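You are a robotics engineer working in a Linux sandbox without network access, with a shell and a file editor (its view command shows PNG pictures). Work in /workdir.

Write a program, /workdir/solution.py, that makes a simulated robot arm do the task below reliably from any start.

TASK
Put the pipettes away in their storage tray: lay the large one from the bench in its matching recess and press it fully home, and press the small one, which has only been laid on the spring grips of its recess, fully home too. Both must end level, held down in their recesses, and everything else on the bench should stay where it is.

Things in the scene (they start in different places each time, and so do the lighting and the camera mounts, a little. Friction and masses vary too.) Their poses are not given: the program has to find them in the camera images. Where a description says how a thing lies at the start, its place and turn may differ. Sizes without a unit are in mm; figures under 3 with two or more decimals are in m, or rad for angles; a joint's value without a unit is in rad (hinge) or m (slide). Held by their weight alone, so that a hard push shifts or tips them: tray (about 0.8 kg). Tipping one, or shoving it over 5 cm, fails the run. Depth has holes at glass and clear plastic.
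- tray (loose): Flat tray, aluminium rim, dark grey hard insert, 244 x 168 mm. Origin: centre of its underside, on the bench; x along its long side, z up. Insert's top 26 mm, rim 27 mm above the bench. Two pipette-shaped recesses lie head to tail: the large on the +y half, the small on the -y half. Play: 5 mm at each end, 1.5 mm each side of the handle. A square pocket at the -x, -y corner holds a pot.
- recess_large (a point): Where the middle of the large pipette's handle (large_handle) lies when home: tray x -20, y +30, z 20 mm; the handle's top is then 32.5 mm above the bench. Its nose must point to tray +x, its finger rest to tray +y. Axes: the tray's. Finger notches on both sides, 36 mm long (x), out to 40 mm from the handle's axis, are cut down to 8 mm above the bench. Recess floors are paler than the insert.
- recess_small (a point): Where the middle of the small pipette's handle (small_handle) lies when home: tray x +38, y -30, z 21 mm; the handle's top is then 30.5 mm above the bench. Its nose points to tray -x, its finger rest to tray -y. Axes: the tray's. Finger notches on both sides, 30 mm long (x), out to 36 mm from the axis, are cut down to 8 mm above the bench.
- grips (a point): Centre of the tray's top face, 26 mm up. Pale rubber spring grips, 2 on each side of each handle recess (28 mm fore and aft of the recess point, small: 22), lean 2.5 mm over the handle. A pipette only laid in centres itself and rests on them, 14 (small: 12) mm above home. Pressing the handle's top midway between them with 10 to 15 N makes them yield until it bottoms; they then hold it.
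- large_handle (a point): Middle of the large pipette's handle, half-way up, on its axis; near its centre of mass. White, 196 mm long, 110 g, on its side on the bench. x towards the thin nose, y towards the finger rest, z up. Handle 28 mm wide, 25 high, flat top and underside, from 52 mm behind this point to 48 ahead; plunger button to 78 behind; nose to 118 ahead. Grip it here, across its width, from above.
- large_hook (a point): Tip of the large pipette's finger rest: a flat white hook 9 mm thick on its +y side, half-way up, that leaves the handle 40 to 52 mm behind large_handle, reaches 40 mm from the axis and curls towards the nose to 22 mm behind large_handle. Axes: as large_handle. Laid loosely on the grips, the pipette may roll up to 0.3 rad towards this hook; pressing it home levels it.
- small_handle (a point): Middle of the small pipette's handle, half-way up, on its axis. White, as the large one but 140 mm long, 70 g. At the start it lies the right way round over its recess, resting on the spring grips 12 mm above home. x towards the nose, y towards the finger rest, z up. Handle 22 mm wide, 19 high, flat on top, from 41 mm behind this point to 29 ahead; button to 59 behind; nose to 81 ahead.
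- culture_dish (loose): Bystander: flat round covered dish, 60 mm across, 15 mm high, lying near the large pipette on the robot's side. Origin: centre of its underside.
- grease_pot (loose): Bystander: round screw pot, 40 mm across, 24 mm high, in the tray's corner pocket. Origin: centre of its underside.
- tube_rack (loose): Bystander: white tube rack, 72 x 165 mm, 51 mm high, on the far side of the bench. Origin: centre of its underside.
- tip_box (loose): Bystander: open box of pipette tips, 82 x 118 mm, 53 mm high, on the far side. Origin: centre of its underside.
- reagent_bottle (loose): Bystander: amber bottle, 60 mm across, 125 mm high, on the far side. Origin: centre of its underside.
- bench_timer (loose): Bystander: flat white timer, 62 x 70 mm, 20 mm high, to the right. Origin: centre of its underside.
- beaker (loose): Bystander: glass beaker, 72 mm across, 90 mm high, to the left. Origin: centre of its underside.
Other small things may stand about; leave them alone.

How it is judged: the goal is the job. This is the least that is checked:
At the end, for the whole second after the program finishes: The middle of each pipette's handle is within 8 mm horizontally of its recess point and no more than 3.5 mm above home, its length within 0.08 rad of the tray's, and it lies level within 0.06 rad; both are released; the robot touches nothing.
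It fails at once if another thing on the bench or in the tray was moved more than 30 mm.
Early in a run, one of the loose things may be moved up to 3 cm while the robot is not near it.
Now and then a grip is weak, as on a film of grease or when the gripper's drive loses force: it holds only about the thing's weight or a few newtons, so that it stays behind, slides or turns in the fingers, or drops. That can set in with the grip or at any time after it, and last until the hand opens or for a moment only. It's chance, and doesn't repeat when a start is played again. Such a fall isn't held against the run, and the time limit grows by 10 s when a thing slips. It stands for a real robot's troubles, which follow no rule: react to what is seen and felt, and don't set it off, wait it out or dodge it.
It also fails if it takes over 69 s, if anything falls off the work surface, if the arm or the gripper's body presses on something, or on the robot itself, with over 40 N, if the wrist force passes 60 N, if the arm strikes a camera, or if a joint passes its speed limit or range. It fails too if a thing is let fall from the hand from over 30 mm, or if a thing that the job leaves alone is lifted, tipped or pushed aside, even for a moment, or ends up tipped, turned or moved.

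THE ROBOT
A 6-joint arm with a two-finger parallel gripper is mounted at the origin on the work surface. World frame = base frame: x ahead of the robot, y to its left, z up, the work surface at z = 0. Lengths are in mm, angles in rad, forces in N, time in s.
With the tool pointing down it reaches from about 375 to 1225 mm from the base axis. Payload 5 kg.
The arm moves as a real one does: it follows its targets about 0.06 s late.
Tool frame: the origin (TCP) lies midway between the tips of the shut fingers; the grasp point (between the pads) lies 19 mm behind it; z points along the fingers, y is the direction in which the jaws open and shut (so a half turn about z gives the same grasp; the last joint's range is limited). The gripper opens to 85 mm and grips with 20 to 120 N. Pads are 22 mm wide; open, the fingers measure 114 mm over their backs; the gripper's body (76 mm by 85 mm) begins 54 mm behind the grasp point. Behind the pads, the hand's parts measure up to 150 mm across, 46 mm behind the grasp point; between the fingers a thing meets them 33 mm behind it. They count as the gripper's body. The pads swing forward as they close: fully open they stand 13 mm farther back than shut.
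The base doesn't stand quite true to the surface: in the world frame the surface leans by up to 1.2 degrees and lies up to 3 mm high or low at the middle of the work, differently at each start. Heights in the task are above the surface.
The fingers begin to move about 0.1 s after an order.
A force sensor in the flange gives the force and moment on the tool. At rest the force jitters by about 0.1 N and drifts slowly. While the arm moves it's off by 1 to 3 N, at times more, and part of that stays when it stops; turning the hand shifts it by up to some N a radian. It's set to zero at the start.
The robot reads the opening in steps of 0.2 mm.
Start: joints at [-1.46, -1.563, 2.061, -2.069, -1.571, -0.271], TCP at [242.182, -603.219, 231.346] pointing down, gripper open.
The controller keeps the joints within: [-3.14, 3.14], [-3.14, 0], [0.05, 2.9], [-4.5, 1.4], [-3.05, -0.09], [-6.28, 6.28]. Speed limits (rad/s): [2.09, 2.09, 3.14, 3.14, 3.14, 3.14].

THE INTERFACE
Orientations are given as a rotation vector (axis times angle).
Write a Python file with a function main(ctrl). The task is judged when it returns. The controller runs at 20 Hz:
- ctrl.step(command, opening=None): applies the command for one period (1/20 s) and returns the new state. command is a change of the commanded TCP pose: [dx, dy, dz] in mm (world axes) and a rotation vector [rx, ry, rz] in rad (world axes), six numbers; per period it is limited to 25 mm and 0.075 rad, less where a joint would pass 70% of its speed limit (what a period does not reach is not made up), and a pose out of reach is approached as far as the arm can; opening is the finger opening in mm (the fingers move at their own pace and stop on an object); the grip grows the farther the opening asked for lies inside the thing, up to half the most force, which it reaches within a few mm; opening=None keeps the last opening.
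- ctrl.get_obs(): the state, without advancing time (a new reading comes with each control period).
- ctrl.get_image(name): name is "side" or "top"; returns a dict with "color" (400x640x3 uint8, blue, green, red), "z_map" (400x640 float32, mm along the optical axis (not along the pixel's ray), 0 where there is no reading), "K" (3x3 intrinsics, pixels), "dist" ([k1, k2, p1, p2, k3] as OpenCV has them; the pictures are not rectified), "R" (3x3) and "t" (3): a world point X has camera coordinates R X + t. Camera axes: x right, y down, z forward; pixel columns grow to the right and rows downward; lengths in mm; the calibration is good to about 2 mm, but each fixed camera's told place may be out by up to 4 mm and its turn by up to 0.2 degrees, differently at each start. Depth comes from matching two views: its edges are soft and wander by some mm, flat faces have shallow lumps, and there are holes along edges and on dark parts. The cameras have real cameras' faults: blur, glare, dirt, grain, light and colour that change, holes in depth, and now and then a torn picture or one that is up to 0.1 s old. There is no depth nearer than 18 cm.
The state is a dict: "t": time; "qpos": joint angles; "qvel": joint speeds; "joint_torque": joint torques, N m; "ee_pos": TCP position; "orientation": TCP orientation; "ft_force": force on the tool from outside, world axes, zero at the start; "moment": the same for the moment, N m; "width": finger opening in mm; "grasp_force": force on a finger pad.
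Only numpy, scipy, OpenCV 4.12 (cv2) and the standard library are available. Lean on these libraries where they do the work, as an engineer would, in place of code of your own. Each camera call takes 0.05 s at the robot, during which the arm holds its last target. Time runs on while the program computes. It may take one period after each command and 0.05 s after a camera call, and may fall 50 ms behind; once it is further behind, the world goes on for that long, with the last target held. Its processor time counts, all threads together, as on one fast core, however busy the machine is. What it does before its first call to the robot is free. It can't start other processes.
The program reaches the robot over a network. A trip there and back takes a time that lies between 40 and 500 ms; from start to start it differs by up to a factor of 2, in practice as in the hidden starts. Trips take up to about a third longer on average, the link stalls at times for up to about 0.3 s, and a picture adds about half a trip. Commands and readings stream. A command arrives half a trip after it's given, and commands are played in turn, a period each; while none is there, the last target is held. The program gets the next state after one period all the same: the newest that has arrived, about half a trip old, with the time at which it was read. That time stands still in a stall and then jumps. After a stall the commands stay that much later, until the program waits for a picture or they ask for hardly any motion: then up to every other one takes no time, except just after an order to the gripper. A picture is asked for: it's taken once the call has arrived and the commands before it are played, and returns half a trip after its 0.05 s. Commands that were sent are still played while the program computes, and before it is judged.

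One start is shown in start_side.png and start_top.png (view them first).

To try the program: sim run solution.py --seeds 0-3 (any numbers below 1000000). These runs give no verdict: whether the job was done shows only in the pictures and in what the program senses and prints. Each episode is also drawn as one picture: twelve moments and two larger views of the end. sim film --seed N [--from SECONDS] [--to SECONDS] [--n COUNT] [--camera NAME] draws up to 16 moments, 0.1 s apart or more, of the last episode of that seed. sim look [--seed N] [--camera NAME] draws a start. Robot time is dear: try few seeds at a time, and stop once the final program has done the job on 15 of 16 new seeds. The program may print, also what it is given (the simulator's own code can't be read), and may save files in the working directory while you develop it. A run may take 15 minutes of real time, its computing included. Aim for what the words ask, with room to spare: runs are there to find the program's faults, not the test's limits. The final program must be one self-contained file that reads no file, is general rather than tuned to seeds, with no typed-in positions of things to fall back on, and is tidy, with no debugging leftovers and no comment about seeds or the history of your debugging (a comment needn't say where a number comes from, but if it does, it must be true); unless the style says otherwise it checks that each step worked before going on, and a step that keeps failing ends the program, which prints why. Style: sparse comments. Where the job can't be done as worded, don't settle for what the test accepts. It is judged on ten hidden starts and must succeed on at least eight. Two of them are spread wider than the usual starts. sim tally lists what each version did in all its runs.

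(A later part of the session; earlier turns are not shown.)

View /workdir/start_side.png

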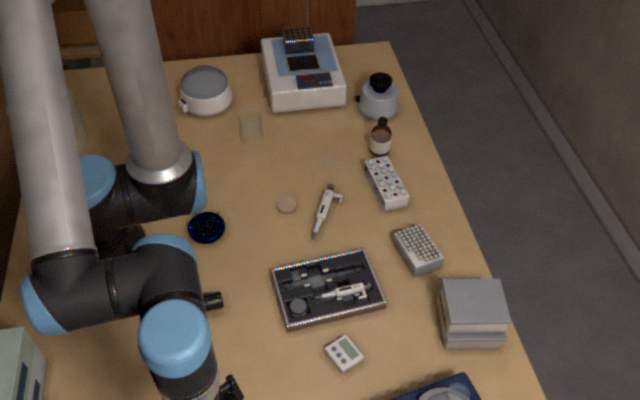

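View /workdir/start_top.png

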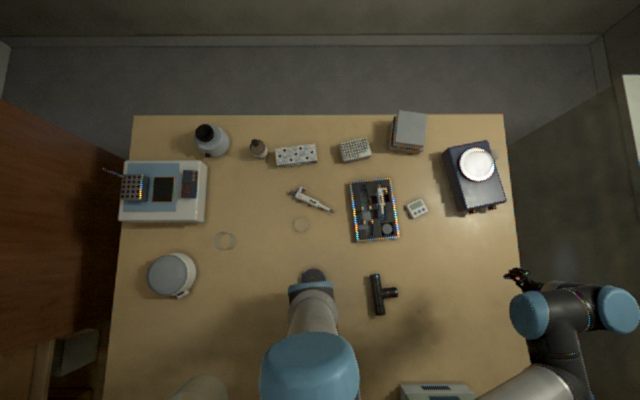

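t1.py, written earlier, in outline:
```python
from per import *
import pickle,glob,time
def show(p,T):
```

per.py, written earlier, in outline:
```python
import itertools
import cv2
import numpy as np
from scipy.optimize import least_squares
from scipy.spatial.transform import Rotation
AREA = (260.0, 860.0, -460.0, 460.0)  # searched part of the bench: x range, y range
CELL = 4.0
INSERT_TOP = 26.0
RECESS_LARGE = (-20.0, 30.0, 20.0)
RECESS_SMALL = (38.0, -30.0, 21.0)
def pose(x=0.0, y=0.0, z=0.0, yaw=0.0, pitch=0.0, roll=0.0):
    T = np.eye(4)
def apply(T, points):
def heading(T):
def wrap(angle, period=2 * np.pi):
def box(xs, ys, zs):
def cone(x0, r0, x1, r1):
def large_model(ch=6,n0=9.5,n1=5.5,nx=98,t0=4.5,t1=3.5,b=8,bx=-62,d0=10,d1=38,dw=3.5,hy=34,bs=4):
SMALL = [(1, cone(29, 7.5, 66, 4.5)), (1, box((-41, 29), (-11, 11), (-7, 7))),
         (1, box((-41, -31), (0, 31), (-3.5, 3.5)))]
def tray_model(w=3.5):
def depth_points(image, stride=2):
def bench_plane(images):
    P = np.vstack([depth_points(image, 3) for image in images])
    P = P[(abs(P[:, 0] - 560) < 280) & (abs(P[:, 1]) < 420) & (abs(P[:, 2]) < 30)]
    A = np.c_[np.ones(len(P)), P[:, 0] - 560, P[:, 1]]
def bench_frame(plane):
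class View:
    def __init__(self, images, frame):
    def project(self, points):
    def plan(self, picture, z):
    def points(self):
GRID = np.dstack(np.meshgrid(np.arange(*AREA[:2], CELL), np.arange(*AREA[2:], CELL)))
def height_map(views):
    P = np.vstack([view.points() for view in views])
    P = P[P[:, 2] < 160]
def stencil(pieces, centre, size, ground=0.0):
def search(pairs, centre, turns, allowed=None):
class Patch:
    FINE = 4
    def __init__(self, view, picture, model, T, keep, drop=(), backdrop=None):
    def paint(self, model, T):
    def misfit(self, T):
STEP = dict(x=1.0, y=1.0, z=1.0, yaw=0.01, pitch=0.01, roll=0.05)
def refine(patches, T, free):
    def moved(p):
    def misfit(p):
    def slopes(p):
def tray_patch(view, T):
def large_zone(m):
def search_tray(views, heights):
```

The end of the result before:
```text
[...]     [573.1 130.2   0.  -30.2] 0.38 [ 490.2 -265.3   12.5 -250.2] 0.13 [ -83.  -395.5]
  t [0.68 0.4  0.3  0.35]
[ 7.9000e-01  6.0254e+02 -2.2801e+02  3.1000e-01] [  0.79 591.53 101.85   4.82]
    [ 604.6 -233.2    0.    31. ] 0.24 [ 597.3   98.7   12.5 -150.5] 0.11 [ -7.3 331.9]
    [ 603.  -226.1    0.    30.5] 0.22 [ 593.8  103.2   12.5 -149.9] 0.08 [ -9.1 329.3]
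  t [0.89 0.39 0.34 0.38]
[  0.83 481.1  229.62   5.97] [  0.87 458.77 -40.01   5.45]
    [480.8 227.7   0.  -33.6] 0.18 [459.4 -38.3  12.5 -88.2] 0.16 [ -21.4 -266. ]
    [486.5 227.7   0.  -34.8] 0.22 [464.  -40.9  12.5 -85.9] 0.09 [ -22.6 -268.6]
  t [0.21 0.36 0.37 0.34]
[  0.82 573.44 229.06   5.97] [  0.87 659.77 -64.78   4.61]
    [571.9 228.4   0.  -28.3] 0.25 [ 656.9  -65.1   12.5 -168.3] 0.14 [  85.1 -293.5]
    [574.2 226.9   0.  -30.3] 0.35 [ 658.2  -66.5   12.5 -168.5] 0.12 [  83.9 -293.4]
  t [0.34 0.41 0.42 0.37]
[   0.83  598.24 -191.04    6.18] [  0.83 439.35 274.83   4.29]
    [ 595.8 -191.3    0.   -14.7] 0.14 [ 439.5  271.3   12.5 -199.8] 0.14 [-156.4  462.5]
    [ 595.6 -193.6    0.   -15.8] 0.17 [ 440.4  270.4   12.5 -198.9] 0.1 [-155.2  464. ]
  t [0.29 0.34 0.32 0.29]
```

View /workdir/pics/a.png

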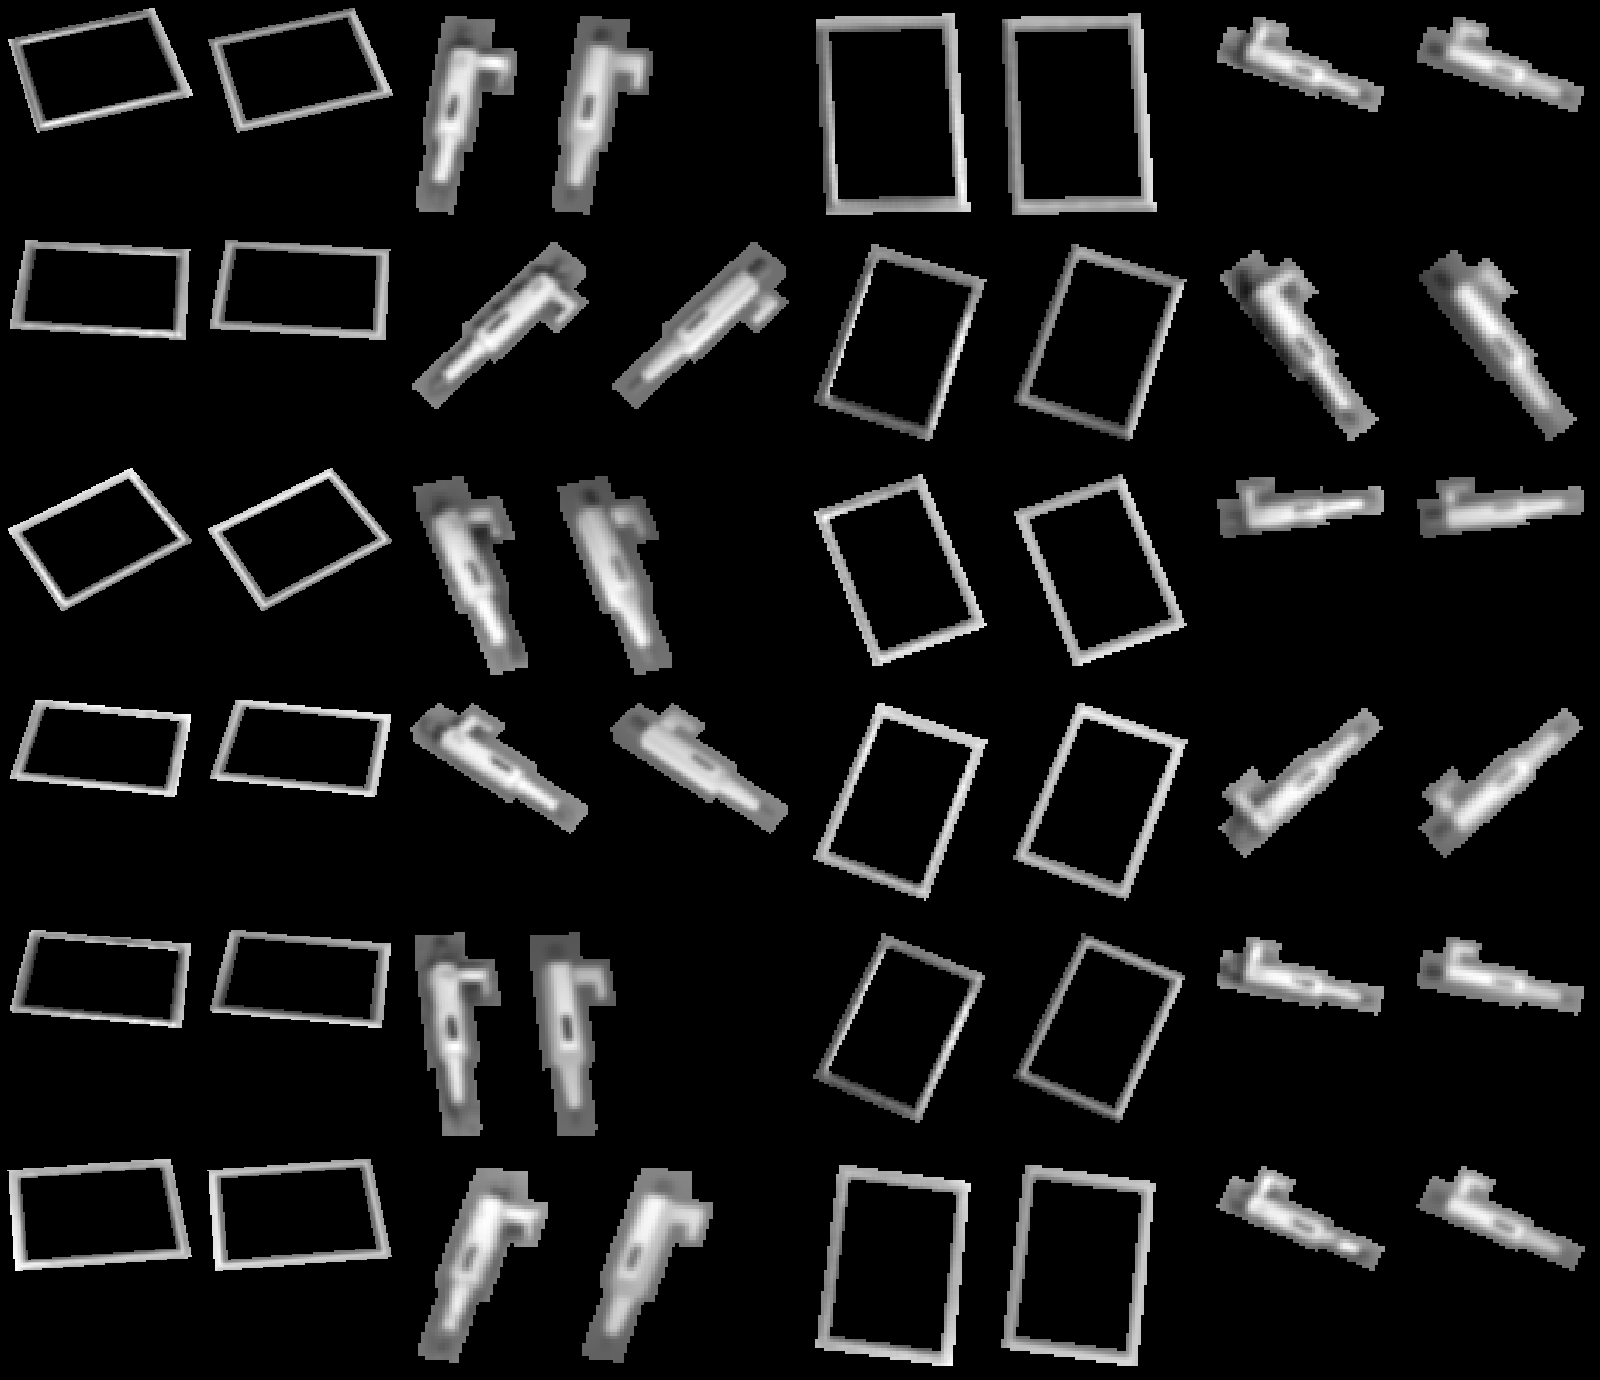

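```bash
cd /workdir; cat > t2.py <<'E'
from t1 import *
import per
D=[]
for f in sorted(glob.glob('data/c*.pkl')):
    ims=pickle.load(open(f,'rb')); V=[]
    for n in('side','top'):
        L=[im for m,im in ims if m==n]; V.append(View(L,bench_frame(bench_plane(L))))
    H=height_map(V); s=search_tray(V,H); T=pose(s[1],s[2],0,s[3])
    l=apply(np.linalg.inv(T),np.dstack([GRID,GRID[...,:1]*0])); out=(abs(l[...,0])>122)|(abs(l[...,1])>84)
    s2=search_large(V,H,out); P=pose(s2[1],s2[2],12.5,s2[3])
    for v in V:
        A=T;B=P
        for k in range(3):
            A,e=refine([tray_patch(v,A)],A,('x','y','yaw'))
            B,e2=refine([Patch(v,v.blue,LARGE,B,large_zone(8))],B,('x','y','yaw'))
        D.append((v,A,B))
pickle.dump(D,open('data/D.pk','wb'))
def crop(v,T,z,xr,yr):
    X,Y=np.meshgrid(np.arange(*xr,1/3),np.arange(yr[1],yr[0],-1/3))
    uv=v.project(apply(T,np.dstack([X,Y,X*0+z]))).astype(np.float32)
    c=cv2.remap(v.color,uv,None,cv2.INTER_CUBIC); return c/np.percentile(c,99,axis=(0,1))*240
cols=[]
for k in (0,1):
    a=np.mean([crop(v,A,26,(-135,135),(-100,100)) for v,A,B in D[k::2]],0)
    b=np.mean([crop(v,B,0,(-135,135),(-50,50)) for v,A,B in D[k::2]],0)
    cols.append(np.vstack([a,b]))
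im=np.clip(np.hstack(cols),0,255).astype(np.uint8)
cv2.imwrite('pics/a.png',im)
E
OMP_NUM_THREADS=1 python3 t2.py
```

View /workdir/pics/a.png

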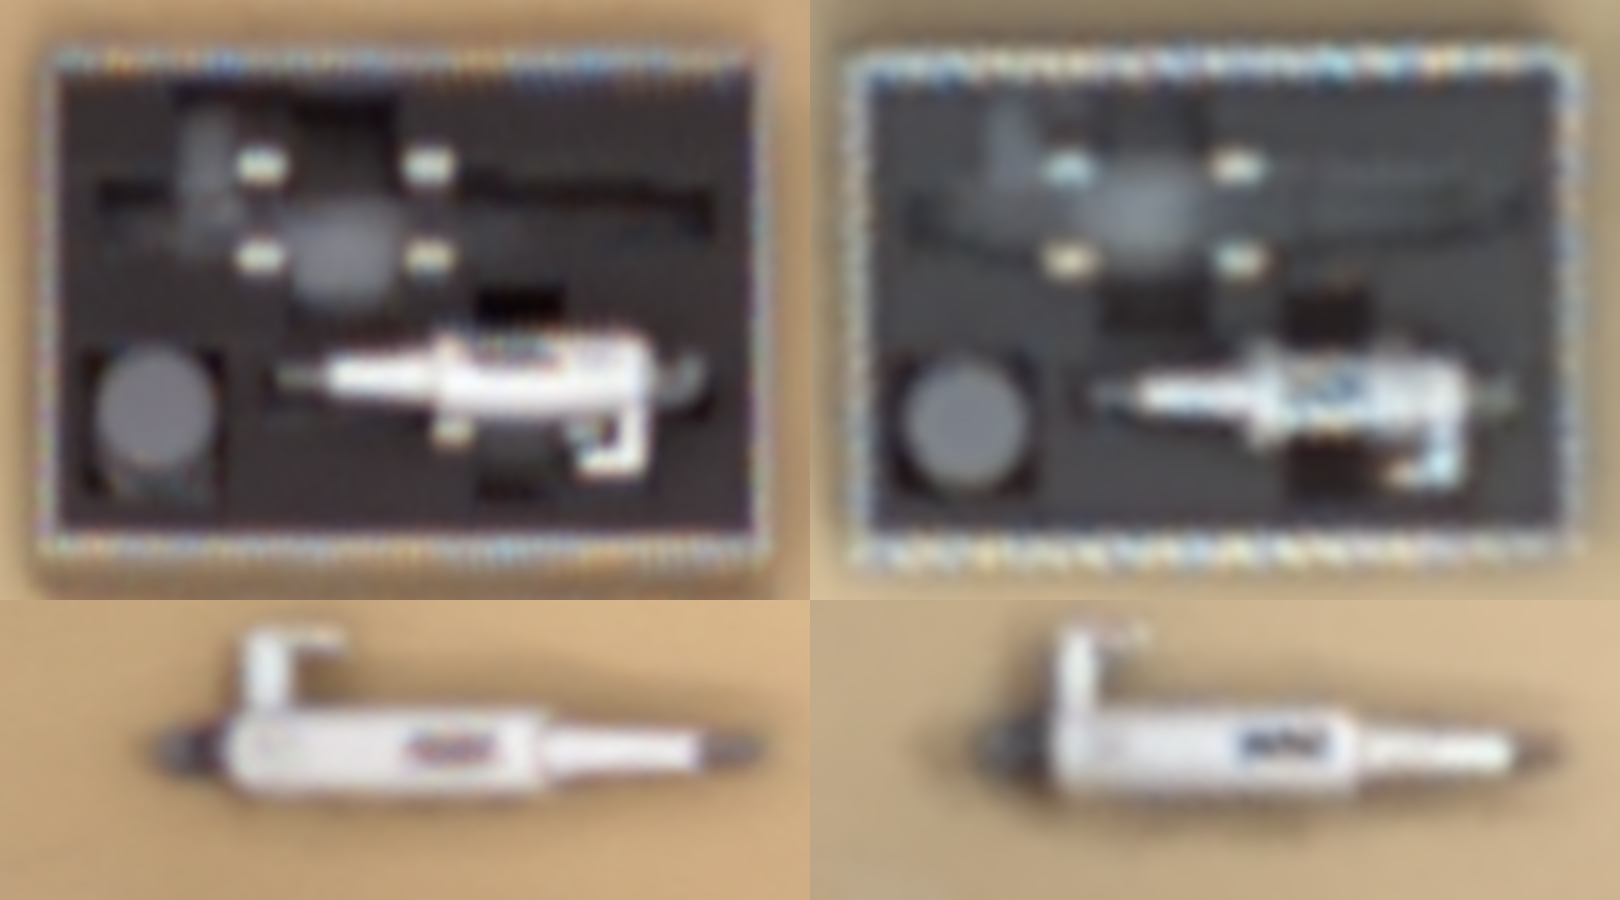

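```bash
cd /workdir; cat > t3.py <<'E'
from t1 import *
import per
from scipy.optimize import minimize
D=pickle.load(open('data/D.pk','rb'))
def tm(w=3.5,gl=6.5,gw=3,gy=15.5,sx=1,sy=1,sh=0,wall=True):
    m=tray_model(w)
    if wall:
        m=m[:4]+[(8,box((-122,122),(-84,84),(0,27)))]+m[4:]
    m+= [(7,box((-20+a-gl,-20+a+gl),(30+b-gw,30+b+gw),(26,))) for a in(-28,28) for b in(-gy,gy)]
    S=np.array([[sx,sh,0],[0,sy,0],[0,0,1]])
    return [(s,p@S.T) for s,p in m]
from scipy.optimize import least_squares
def lsq(f,x0,st):
    st=np.array(st,float); x=np.array(x0,float)
    for i in range(10):
        r=f(x); J=np.array([(f(x+d)-f(x-d))/2 for d in np.diag(st)]).T
        x=x-np.linalg.solve(J.T@J+1e-3*np.eye(len(x)),J.T@r)*st
    return x,np.mean(f(x)**2)
for blur in (.8,1.0,1.2):
  per.BLUR=blur; print(blur)
  for v,A,B in D:
    p=Patch(v,v.grey,tm(),A,[box((-130, 130), (-92, 92), (27,))], [box((-110, 110), (-74, 74), (27,))])
    def f(x):
        p.model=tm(w=x[3],sx=x[4],sy=x[5],sh=x[6]); return p.misfit(A@pose(x[0],x[1],0,x[2]))
    x,e=lsq(f,[0,0,0,3.5,1,1,0],[.5,.5,.005,.5,.005,.005,.005])
    print(np.round(x*[1,1,100,1,100,100,100],1),round(e,3))
E
OMP_NUM_THREADS=1 python3 t3.py
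```

```text
0.8
[-1.000e-01 -4.000e-01 -5.000e-01  8.800e+00  1.024e+02  1.010e+02
  1.000e-01] 0.209
[ -1.1   0.2   0.    6.3 101.4  96.8   1.3] 0.153
[ 1.000e-01 -1.800e+00  5.000e-01  1.280e+01  1.072e+02  1.047e+02
  3.000e-01] 0.146
[  0.   -0.3   0.5   7.2 102.2  98.7   0.8] 0.313
[ -0.6  -0.4  -0.2   7.8 100.4 101.6  -0.2] 0.131
[-1.4  0.9  1.   5.3 98.  98.5 -0.9] 0.142
[-0.2 -3.3 -0.1  6.  99.  94.8  0.3] 0.069
[-0.7  0.4  0.2  7.8 99.7 98.6  1.6] 0.136
[ 0.4 -6.9 -0.   7.  98.6 89.5  0.3] 0.081
[  1.9   2.4   0.8  13.2 106.5  99.3   3.2] 0.262
[ 1.000e-01 -1.000e+00 -2.000e-01  8.200e+00  1.014e+02  1.016e+02
 -1.000e-01] 0.054
[-0.8  0.9  0.   3.1 95.8 95.5 -0.6] 0.118
1.0
[-1.000e-01 -5.000e-01 -5.000e-01  9.300e+00  1.027e+02  1.013e+02
  0.000e+00] 0.212
[-1.70e+00 -3.00e-01  1.00e-01  5.40e+00  1.02e+02  9.71e+01  7.00e-01] 0.147
[  0.3  -2.1   0.5  15.4 109.7 107.8   0.4] 0.151
[ -0.9  -1.    1.4  10.6 108.3 100.3   1.5] 0.255
[-5.000e-01 -9.000e-01 -3.000e-01  6.400e+00  9.970e+01  1.005e+02
  1.000e-01] 0.149
[-1.5  1.7  1.   6.1 97.7 98.1 -1.8] 0.133
[ 0.2 -3.  -0.2  3.7 96.3 91.5  0.5] 0.068
[-1.   0.2  0.1  7.2 99.3 98.   0.8] 0.142
[ 0.3 -6.4  0.   7.4 98.4 90.1  0.4] 0.082
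[  3.5  -1.8   1.6   1.1 100.9  94.3   3.7] 0.207
[ 1.000e-01 -1.000e+00 -2.000e-01  8.100e+00  1.012e+02  1.013e+02
 -0.000e+00] 0.052
[-0.7  0.8  0.2  3.7 96.6 96.6 -0.3] 0.114
1.2
[ -0.   -0.6  -0.4  10.4 103.5 102.2   0. ] 0.228
[ -4.2  -0.6   0.4   1.9 100.7  94.1   0.9] 0.112
[ 0.4 -1.6  0.2  3.3 98.6 91.8 -0.2] 0.177
[ 1.000e-01 -2.300e+00  2.200e+00  4.000e-01  1.013e+02  9.640e+01
  2.700e+00] 0.313
[ -0.2  -0.6   0.2   6.9 100.  101.    0.8] 0.15
[-1.3  1.6  1.   6.1 98.7 99.5 -1.3] 0.119
[ 0.5 -3.  -0.3 -1.2 93.4 87.7  0.2] 0.071
[-0.8  0.3  0.1  7.3 99.2 97.7  1.3] 0.149
[ 0.1 -6.9  0.2  9.3 98.3 89.3  0.5] 0.083
[ 0.8 -5.6  1.2 -0.1 96.8 88.6  3.4] 0.139
[  0.   -1.   -0.2   7.2 100.3  99.9  -0. ] 0.054
[-0.6  0.7  0.   2.6 95.7 95.3 -0.6] 0.113
```

```bash
cd /workdir; cat > t3.py <<'E'
from t1 import *
np.set_printoptions(suppress=True,linewidth=200)
D=pickle.load(open('data/D.pk','rb'))
def edges(v,T,pic):
    rows=[];b=[];sid=[]
    off=np.arange(-12,8.1,.5)
    for k,(n,half,span) in enumerate((((1,0),118.5,70),((-1,0),118.5,70),((0,1),80.5,108),((0,-1),80.5,108))):
        n=np.array(n); t=np.array([-n[1],n[0]])
        m=round(2*span/18); s=np.linspace(-span,span,m*12)
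        P=(half+off)[None,:,None]*n+s[:,None,None]*t
        uv=v.project(apply(T,np.dstack([P,np.full(P.shape[:2],26.5)]))).astype(np.float32)
        prof=cv2.remap(pic,uv,None,cv2.INTER_CUBIC).reshape(m,12,-1).mean(1)
        g=np.gradient(cv2.GaussianBlur(prof,(9,1),1.5),axis=1)
        for gi,si in zip(g,s.reshape(m,12).mean(1)):
            w=np.clip(gi-.6*gi.max(),0,None)*(abs(off-off[gi.argmax()])<4)
            rows.append([*n,-si,1]); b.append(w@off/w.sum()); sid.append(k)
    A=np.array(rows);b=np.array(b);sid=np.array(sid)
    r=least_squares(lambda p:A@p-b,np.zeros(4),loss='cauchy',f_scale=.5)
    per=[np.polyfit(A[sid==k,2],b[sid==k],1) for k in range(4)]
    return T@pose(r.x[0],r.x[1],0,r.x[2]),r,np.array(per)
G=[(1,box((-20+a-6.5,-20+a+6.5),(30+b-3,30+b+3),(26,))) for a in(-28,28) for b in(-15.5,15.5)]
for v,A,B in D:
    pic=cv2.GaussianBlur(v.grey,(0,0),.5)
    T=A
    for k in range(3): T,r,per=edges(v,T,pic)
    keep=[box((-20+a-11,-20+a+11),(30+b-8,30+b+8),(26,)) for a in(-28,28) for b in(-15.5,15.5)]
    g,e=refine([Patch(v,v.grey,G,T,keep)],T,('x','y','yaw'))
    C=pose(-20,30)
    print(f3(T),np.round(r.x[3],1),round(np.median(abs(r.fun)),2),np.round(per[:,0]*100,1),np.round(per[:,1],1),'old',f3(np.linalg.inv(T)@A),'grips',f3(np.linalg.inv(T@C)@g@C),round(e,2))
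E
OMP_NUM_THREADS=1 python3 t3.py
```

```text
[ 607.6 -214.7    0.     5.9] -3.1 0.31 [-0.1 -0.2  0.   0. ] [-2.7 -2.7 -3.4 -3.3] old [ 0.2 -0.   0.   0.4] grips [ 0.3  1.   0.  -0.3] 0.1
[ 606.6 -215.6    0.     5.8] -3.7 0.5 [ 0.2  0.4  0.3 -0.5] [-3.1 -3.3 -3.7 -3.6] old [-1.2  1.7  0.  -0.4] grips [ 0.2 -0.5  0.   0.3] 0.2
[572.7 136.9   0.  -28.5] -2.4 0.44 [-0.2  0.6 -0.2 -0.1] [-2.2 -2.1 -5.1 -2.6] old [-0.1 -0.1  0.  -0.5] grips [-0.3  0.5  0.   0.5] 0.13
[571.4 126.6   0.  -28.4] -4.3 0.23 [-0.4  0.4  0.1  0.2] [-3.9 -3.8 -4.4 -4.5] old [-0.3  3.6  0.  -2.1] grips [0.5 0.7 0.  0.8] 0.13
[ 603.9 -234.4    0.    31.2] -3.1 0.18 [-0.5 -0.2  0.5 -0.1] [-3.2 -3.2 -3.1 -3. ] old [ 0.2  1.1  0.  -0.1] grips [-0.2  1.9  0.  -0.8] 0.19
[ 600.8 -226.5    0.    31.3] -3.6 0.31 [ 0.3  0.5 -0.5  0.3] [-4.  -4.1 -3.3 -3.4] old [ 2.1 -0.2  0.  -1.2] grips [-0.6 -0.3  0.  -0.4] 0.38
[480.4 224.8   0.  -34.1] -4.3 0.23 [ 0.2  0.1 -0.1  0.1] [-4.1 -2.3 -4.4 -4.4] old [-0.6  2.9  0.   0.6] grips [-0.9  1.4  0.   1.4] 0.13
[485.8 226.9   0.  -34.4] -3.9 0.17 [ 0.3  0.7 -0.2 -0.1] [-3.8 -3.7 -4.  -4. ] old [-0.   0.3  0.   0.2] grips [0.5 0.  0.  0.6] 0.16
[571.  222.9   0.  -29.4] -4.3 0.38 [-0.2  0.5 -0.1 -0.1] [-4.1 -1.5 -4.6 -4.4] old [-0.7  5.6  0.   0.9] grips [-1.1  1.7  0.   1. ] 0.1
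[574.1 225.5   0.  -30. ] -4.3 0.28 [-0.2  0.4 -0.1  0.1] [-3.  -4.  -4.4 -4.4] old [-1.1  2.6  0.  -1. ] grips [-0.1  0.9  0.   0.7] 0.11
[ 596.1 -192.     0.   -14.5] -3.2 0.29 [-0.3 -0.5  0.2 -0.1] [-2.8 -2.7 -3.5 -3.4] old [-0.3  0.7  0.  -0.2] grips [0.  1.6 0.  0.9] 0.17
[ 594.8 -192.6    0.   -15.3] -3.5 0.26 [-0.2  0.4 -0.1 -0. ] [-3.9 -3.8 -3.4 -3.3] old [ 1.  -1.   0.  -0.5] grips [ 0.4 -0.5  0.   1.1] 0.23
```

```bash
cd /workdir; cat > exp1_body.py <<'E'

import pickle
np.set_printoptions(suppress=True,linewidth=200,precision=2)
def edges(v,T):
    pic=cv2.GaussianBlur(v.grey,(0,0),.5)
    rows=[];b=[]
    off=np.arange(-10,10.1,.5)
    for k,(n,half,span) in enumerate((((1,0),115,70),((-1,0),115,70),((0,1),77,108),((0,-1),77,108))):
        n=np.array(n); t=np.array([-n[1],n[0]])
        m=round(2*span/18); s=np.linspace(-span,span,m*12)
        P=(half+off)[None,:,None]*n+s[:,None,None]*t
        uv=v.project(apply(T,np.dstack([P,np.full(P.shape[:2],26.5)]))).astype(np.float32)
        prof=cv2.remap(pic,uv,None,cv2.INTER_CUBIC).reshape(m,12,-1).mean(1)
        g=np.gradient(cv2.GaussianBlur(prof,(9,1),1.5),axis=1)
        for gi,si in zip(g,s.reshape(m,12).mean(1)):
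            w=np.clip(gi-.6*gi.max(),0,None)*(abs(off-off[gi.argmax()])<4)
            rows.append([*n,-si,1]); b.append(w@off/(w.sum()+1e-9))
    A=np.array(rows);b=np.array(b)
    r=least_squares(lambda p:A@p-b,np.zeros(4),loss='cauchy',f_scale=.5)
    return T@pose(r.x[0],r.x[1],0,r.x[2])
FLIP=np.diag([1.,-1,-1,1])
def f3(T): return np.round([T[0,3],T[1,3],T[2,3],heading(T)*100],1)
class Arm:
    def __init__(s,ctrl,frame):
        s.ctrl=ctrl; s.frame=frame; s.o=ctrl.get_obs(); s.target=s.actual(); s.log=[]; s.tag=''; s.op=85
    def actual(s):
        T=np.eye(4); T[:3,:3]=Rotation.from_rotvec(s.o['orientation']).as_matrix(); T[:3,3]=s.o['ee_pos']
        return np.linalg.inv(s.frame)@T@FLIP
    def step(s,T=None,op=None):
        T=s.target if T is None else T
        if op is not None: s.op=op
        G=s.frame[:3,:3]
        d=np.r_[G@(T[:3,3]-s.target[:3,3]),G@Rotation.from_matrix(T[:3,:3]@s.target[:3,:3].T).as_rotvec()]
        s.target=T; s.o=s.ctrl.step(d,op)
        s.log.append((s.tag,s.o['t'],T[:3,3].copy(),s.actual()[:3,3],T[:3,:3].T@G.T@s.o['ft_force'],T[:3,:3].T@G.T@s.o['moment'],s.o['width'],s.o['grasp_force'],s.op))
    def f(s): return s.log[-1][4]
    def hold(s,n,op=None):
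        for i in range(n): s.step(op=op)
    def move(s,T,v=15,op=None):
        A=s.target; d=T[:3,3]-A[:3,3]; r=Rotation.from_matrix(T[:3,:3]@A[:3,:3].T).as_rotvec()
        n=int(max(np.linalg.norm(d)/v*1.5,np.linalg.norm(r)/.06*1.5,np.sqrt(np.linalg.norm(d))*1.2))+1
        for u in np.arange(1,n+1)/n:
            u=u*u*(3-2*u); B=np.eye(4); B[:3,3]=A[:3,3]+u*d; B[:3,:3]=Rotation.from_rotvec(u*r).as_matrix()@A[:3,:3]; s.step(B,op)
    def down(s,F,v,zmin):
        s.hold(8); f0=s.f()
        while s.f()[2]-f0[2]<F and s.target[2,3]>zmin: s.step(pose(z=-v)@s.target)
        s.hold(8); print(s.tag,f3(s.target),f3(s.actual()),s.f()-f0)
def main(ctrl):
    shots={}
    def shoot(k,n=2):
        shots[k]={c:[ctrl.get_image(c) for i in range(n)] for c in('side','top')}; shots[k]['o']=ctrl.get_obs(); return shots[k]
    S=shoot('start',3); pl=[bench_plane(S[c]) for c in('side','top')]
    V=[View(S[c],bench_frame(p)) for c,p in zip(('side','top'),pl)]
    H=height_map(V); s=search_tray(V,H); T=pose(s[1],s[2],0,s[3])
    l=apply(np.linalg.inv(T),np.dstack([GRID,GRID[...,:1]*0])); out=(abs(l[...,0])>122)|(abs(l[...,1])>84)
    s2=search_large(V,H,out); P=pose(s2[1],s2[2],12.5,s2[3]); Ts=[];Ps=[]
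    for v in V:
        A=T;B=P
        for k in range(3): A=edges(v,A)
        for k in range(2): B,e=refine([Patch(v,v.blue,LARGE,B,large_zone(8))],B,('x','y','yaw'))
        Ts.append(A);Ps.append(B); print(f3(A),f3(B))
    mean=lambda L:pose(*np.mean([a[:3,3] for a in L],0),np.mean([heading(a) for a in L]))
    T=mean(Ts);P=mean(Ps); print(pl)
    a=Arm(ctrl,bench_frame(np.mean(pl,0))); F0=a.frame.copy()
    a.tag='go'; a.move(T@pose(60,61,130),op=0); a.move(T@pose(60,61,35)); 
    a.tag='touch'; a.down(2,.2,18)
    dz=a.actual()[2,3]-26
    up=lambda z:a.move(pose(z=z-a.target[2,3])@a.target)
    T=pose(z=dz)@T;P=pose(z=dz)@P
    a.tag='go'; up(60); a.move(T@pose(38,-30,60,-np.pi/2)); up(48+dz)
    a.tag='small'; a.down(19,.25,28+dz)
    a.tag='go'; up(45); a.move(T@pose(38,-30,45),op=40); a.hold(6); up(15+dz); a.hold(10)
    a.tag='probe'; f0=a.f(); w=40
    while abs(a.f()[1]-f0[1])<.8 and w>22: w-=.3; a.step(op=w)
    a.hold(8); print('probe',w,a.o['width'],a.f()-f0); a.hold(8,40)
    a.tag='go'; up(90); a.move(P@pose(z=80),op=46); a.hold(6); shoot('above',1)
    a.move(P@pose(z=-9)); a.hold(8); a.tag='grasp'; a.hold(20,15); a.tag='lift'; up(60); a.hold(10); shoot('lifted',1)
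    a.tag='carry'; a.move(T@pose(-20,30,60),10); up(40+dz); a.hold(8); shoot('hover',3)
    a.move(T@pose(-20,0,40)); a.hold(8); shoot('hover0',2); a.move(T@pose(-20,30,40))
    up(34+dz);a.tag='lay'; a.down(5,.25,14+dz); a.tag='open'; a.hold(12,40); a.tag='go'; up(150); a.hold(5,0); shoot('laid',2)
    a.move(T@pose(-20,30,56,-np.pi/2)); a.tag='large'; a.down(19,.25,30+dz); a.tag='go'; up(200); a.hold(5); shoot('end',2)
    pickle.dump(dict(shots=shots,log=a.log,frame=F0,dz=dz,T=T,P=P,pl=pl),open('data/e1_%d.pk'%abs(S['side'][0]['t'][0]*100),'wb'))
E
cat per.py exp1_body.py > exp1.py; sim run exp1.py --seeds 0-1
```

```text
seed 0: ran (55.6 s, 0.72 s of it while the program computed)
  peaks (forces smoothed over 0.04 s; joint_speed as a share of its limit): {'wrist_N': 41.12, 'joint_speed': 0.37}
  printed:
    [478.7 225.5   0.  -34.2] [461.1 -38.1  12.5 -87.8]
    [485.8 226.9   0.  -34.4] [463.6 -40.8  12.5 -86.4]
    [array([ 2.73, -0.  ,  0.02]), array([ 3.94, -0.  ,  0.01])]
    touch [559.3 263.5  24.2 -34.3] [560.  263.6  25.  -34.3] [-3.93 -2.61 17.28]
    small [ 508.   185.2   27.7 -191.4] [ 509.6  185.2   29.2 -191.4] [ 3.33 -7.91 35.56]
    probe 21.70000000000005 21.78 [-0.52  1.08  0.86]
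    lay [473.5 261.2  13.  -34.3] [473.6 261.2  13.  -34.3] [-0.25  1.78  0.29]
    large [ 473.5  261.2   29.5 -191.4] [ 475.2  261.5   31.  -191.4] [ 5.51 -8.52 38.3 ]
seed 1: ran (51.68 s, 1.28 s of it while the program computed)
  peaks (forces smoothed over 0.04 s; joint_speed as a share of its limit): {'wrist_N': 29.87, 'joint_speed': 0.48}
  printed:
    [ 603.9 -234.3    0.    31.2] [ 597.3   98.5   12.5 -150.7]
    [ 600.8 -226.5    0.    31.3] [ 593.9  103.3   12.5 -149.9]
    [array([-4.03, -0.02, -0.  ]), array([-2.47, -0.02,  0.  ])]
    touch [ 640.7 -153.9   29.    31.3] [ 641.2 -154.2   29.7   31.3] [-1.83  1.78 13.66]
    small [ 647.8 -247.3   32.4 -125.8] [ 648.9 -248.1   34.1 -125.8] [-4.97 -4.57 27.13]
    probe 38.500000000000014 38.52 [ 1.05  1.65 -1.23]
    lay [ 574.1 -208.    17.7   31.3] [ 574.1 -208.1   17.7   31.3] [ 0.47 -1.4   0.17]
    large [ 574.1 -208.    34.7 -125.8] [ 575.1 -208.7   36.  -125.8] [-5.12 -3.89 27.53]
seed 0 drawn, picture: /workdir/pics/film_8_0.png
seed 1 drawn, picture: /workdir/pics/film_8_1.png
2 run
```

View /workdir/pics/film_8_0.png

```bash
cd /workdir; ls data; cat > lg.py <<'E'
import pickle,sys,numpy as np
np.set_printoptions(suppress=True,linewidth=200,precision=2)
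d=pickle.load(open(sys.argv[1],'rb')); 
for spec in sys.argv[2:]:
    tag,n,st=spec.split(':')
    L=[l for l in d['log'] if l[0]==tag][-int(n)::int(st)]
    for l in L: print(tag,'%.2f'%l[1],'%.2f %.2f'%(l[2][2]-d['dz'],l[3][2]-d['dz']),l[4],l[5],'%.1f %.1f %.1f'%l[6:9])
E
python3 lg.py data/e1_5415*.pk touch:22:1 small:80:2 probe:100:3 grasp:20:2 lift:30:3 lay:100:4 large:90:2
```

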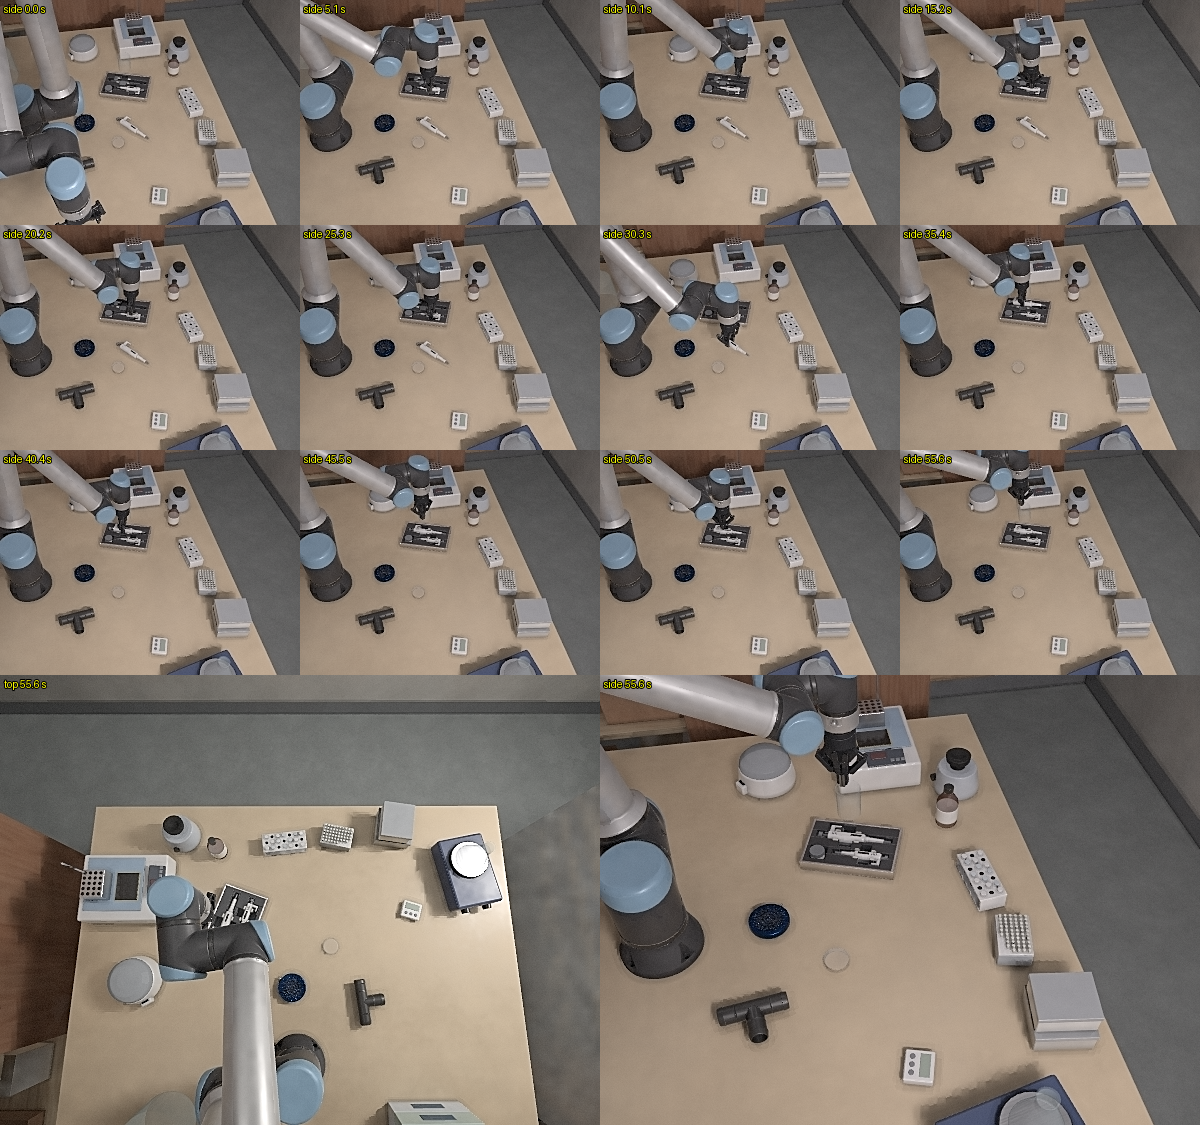

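```text
D.pk
c0_54156.pkl
c1_56497.pkl
c2_54484.pkl
c3_55417.pkl
c4_53087.pkl
c5_53823.pkl
e1_54484.pk
e1_55417.pk
Traceback (most recent call last):
  File "/workdir/lg.py", line 3, in <module>
    d=pickle.load(open(sys.argv[1],'rb'));
                  ~~~~^^^^^^^^^^^^^^^^^^
FileNotFoundError: [Errno 2] No such file or directory: 'data/e1_5415*.pk'
```

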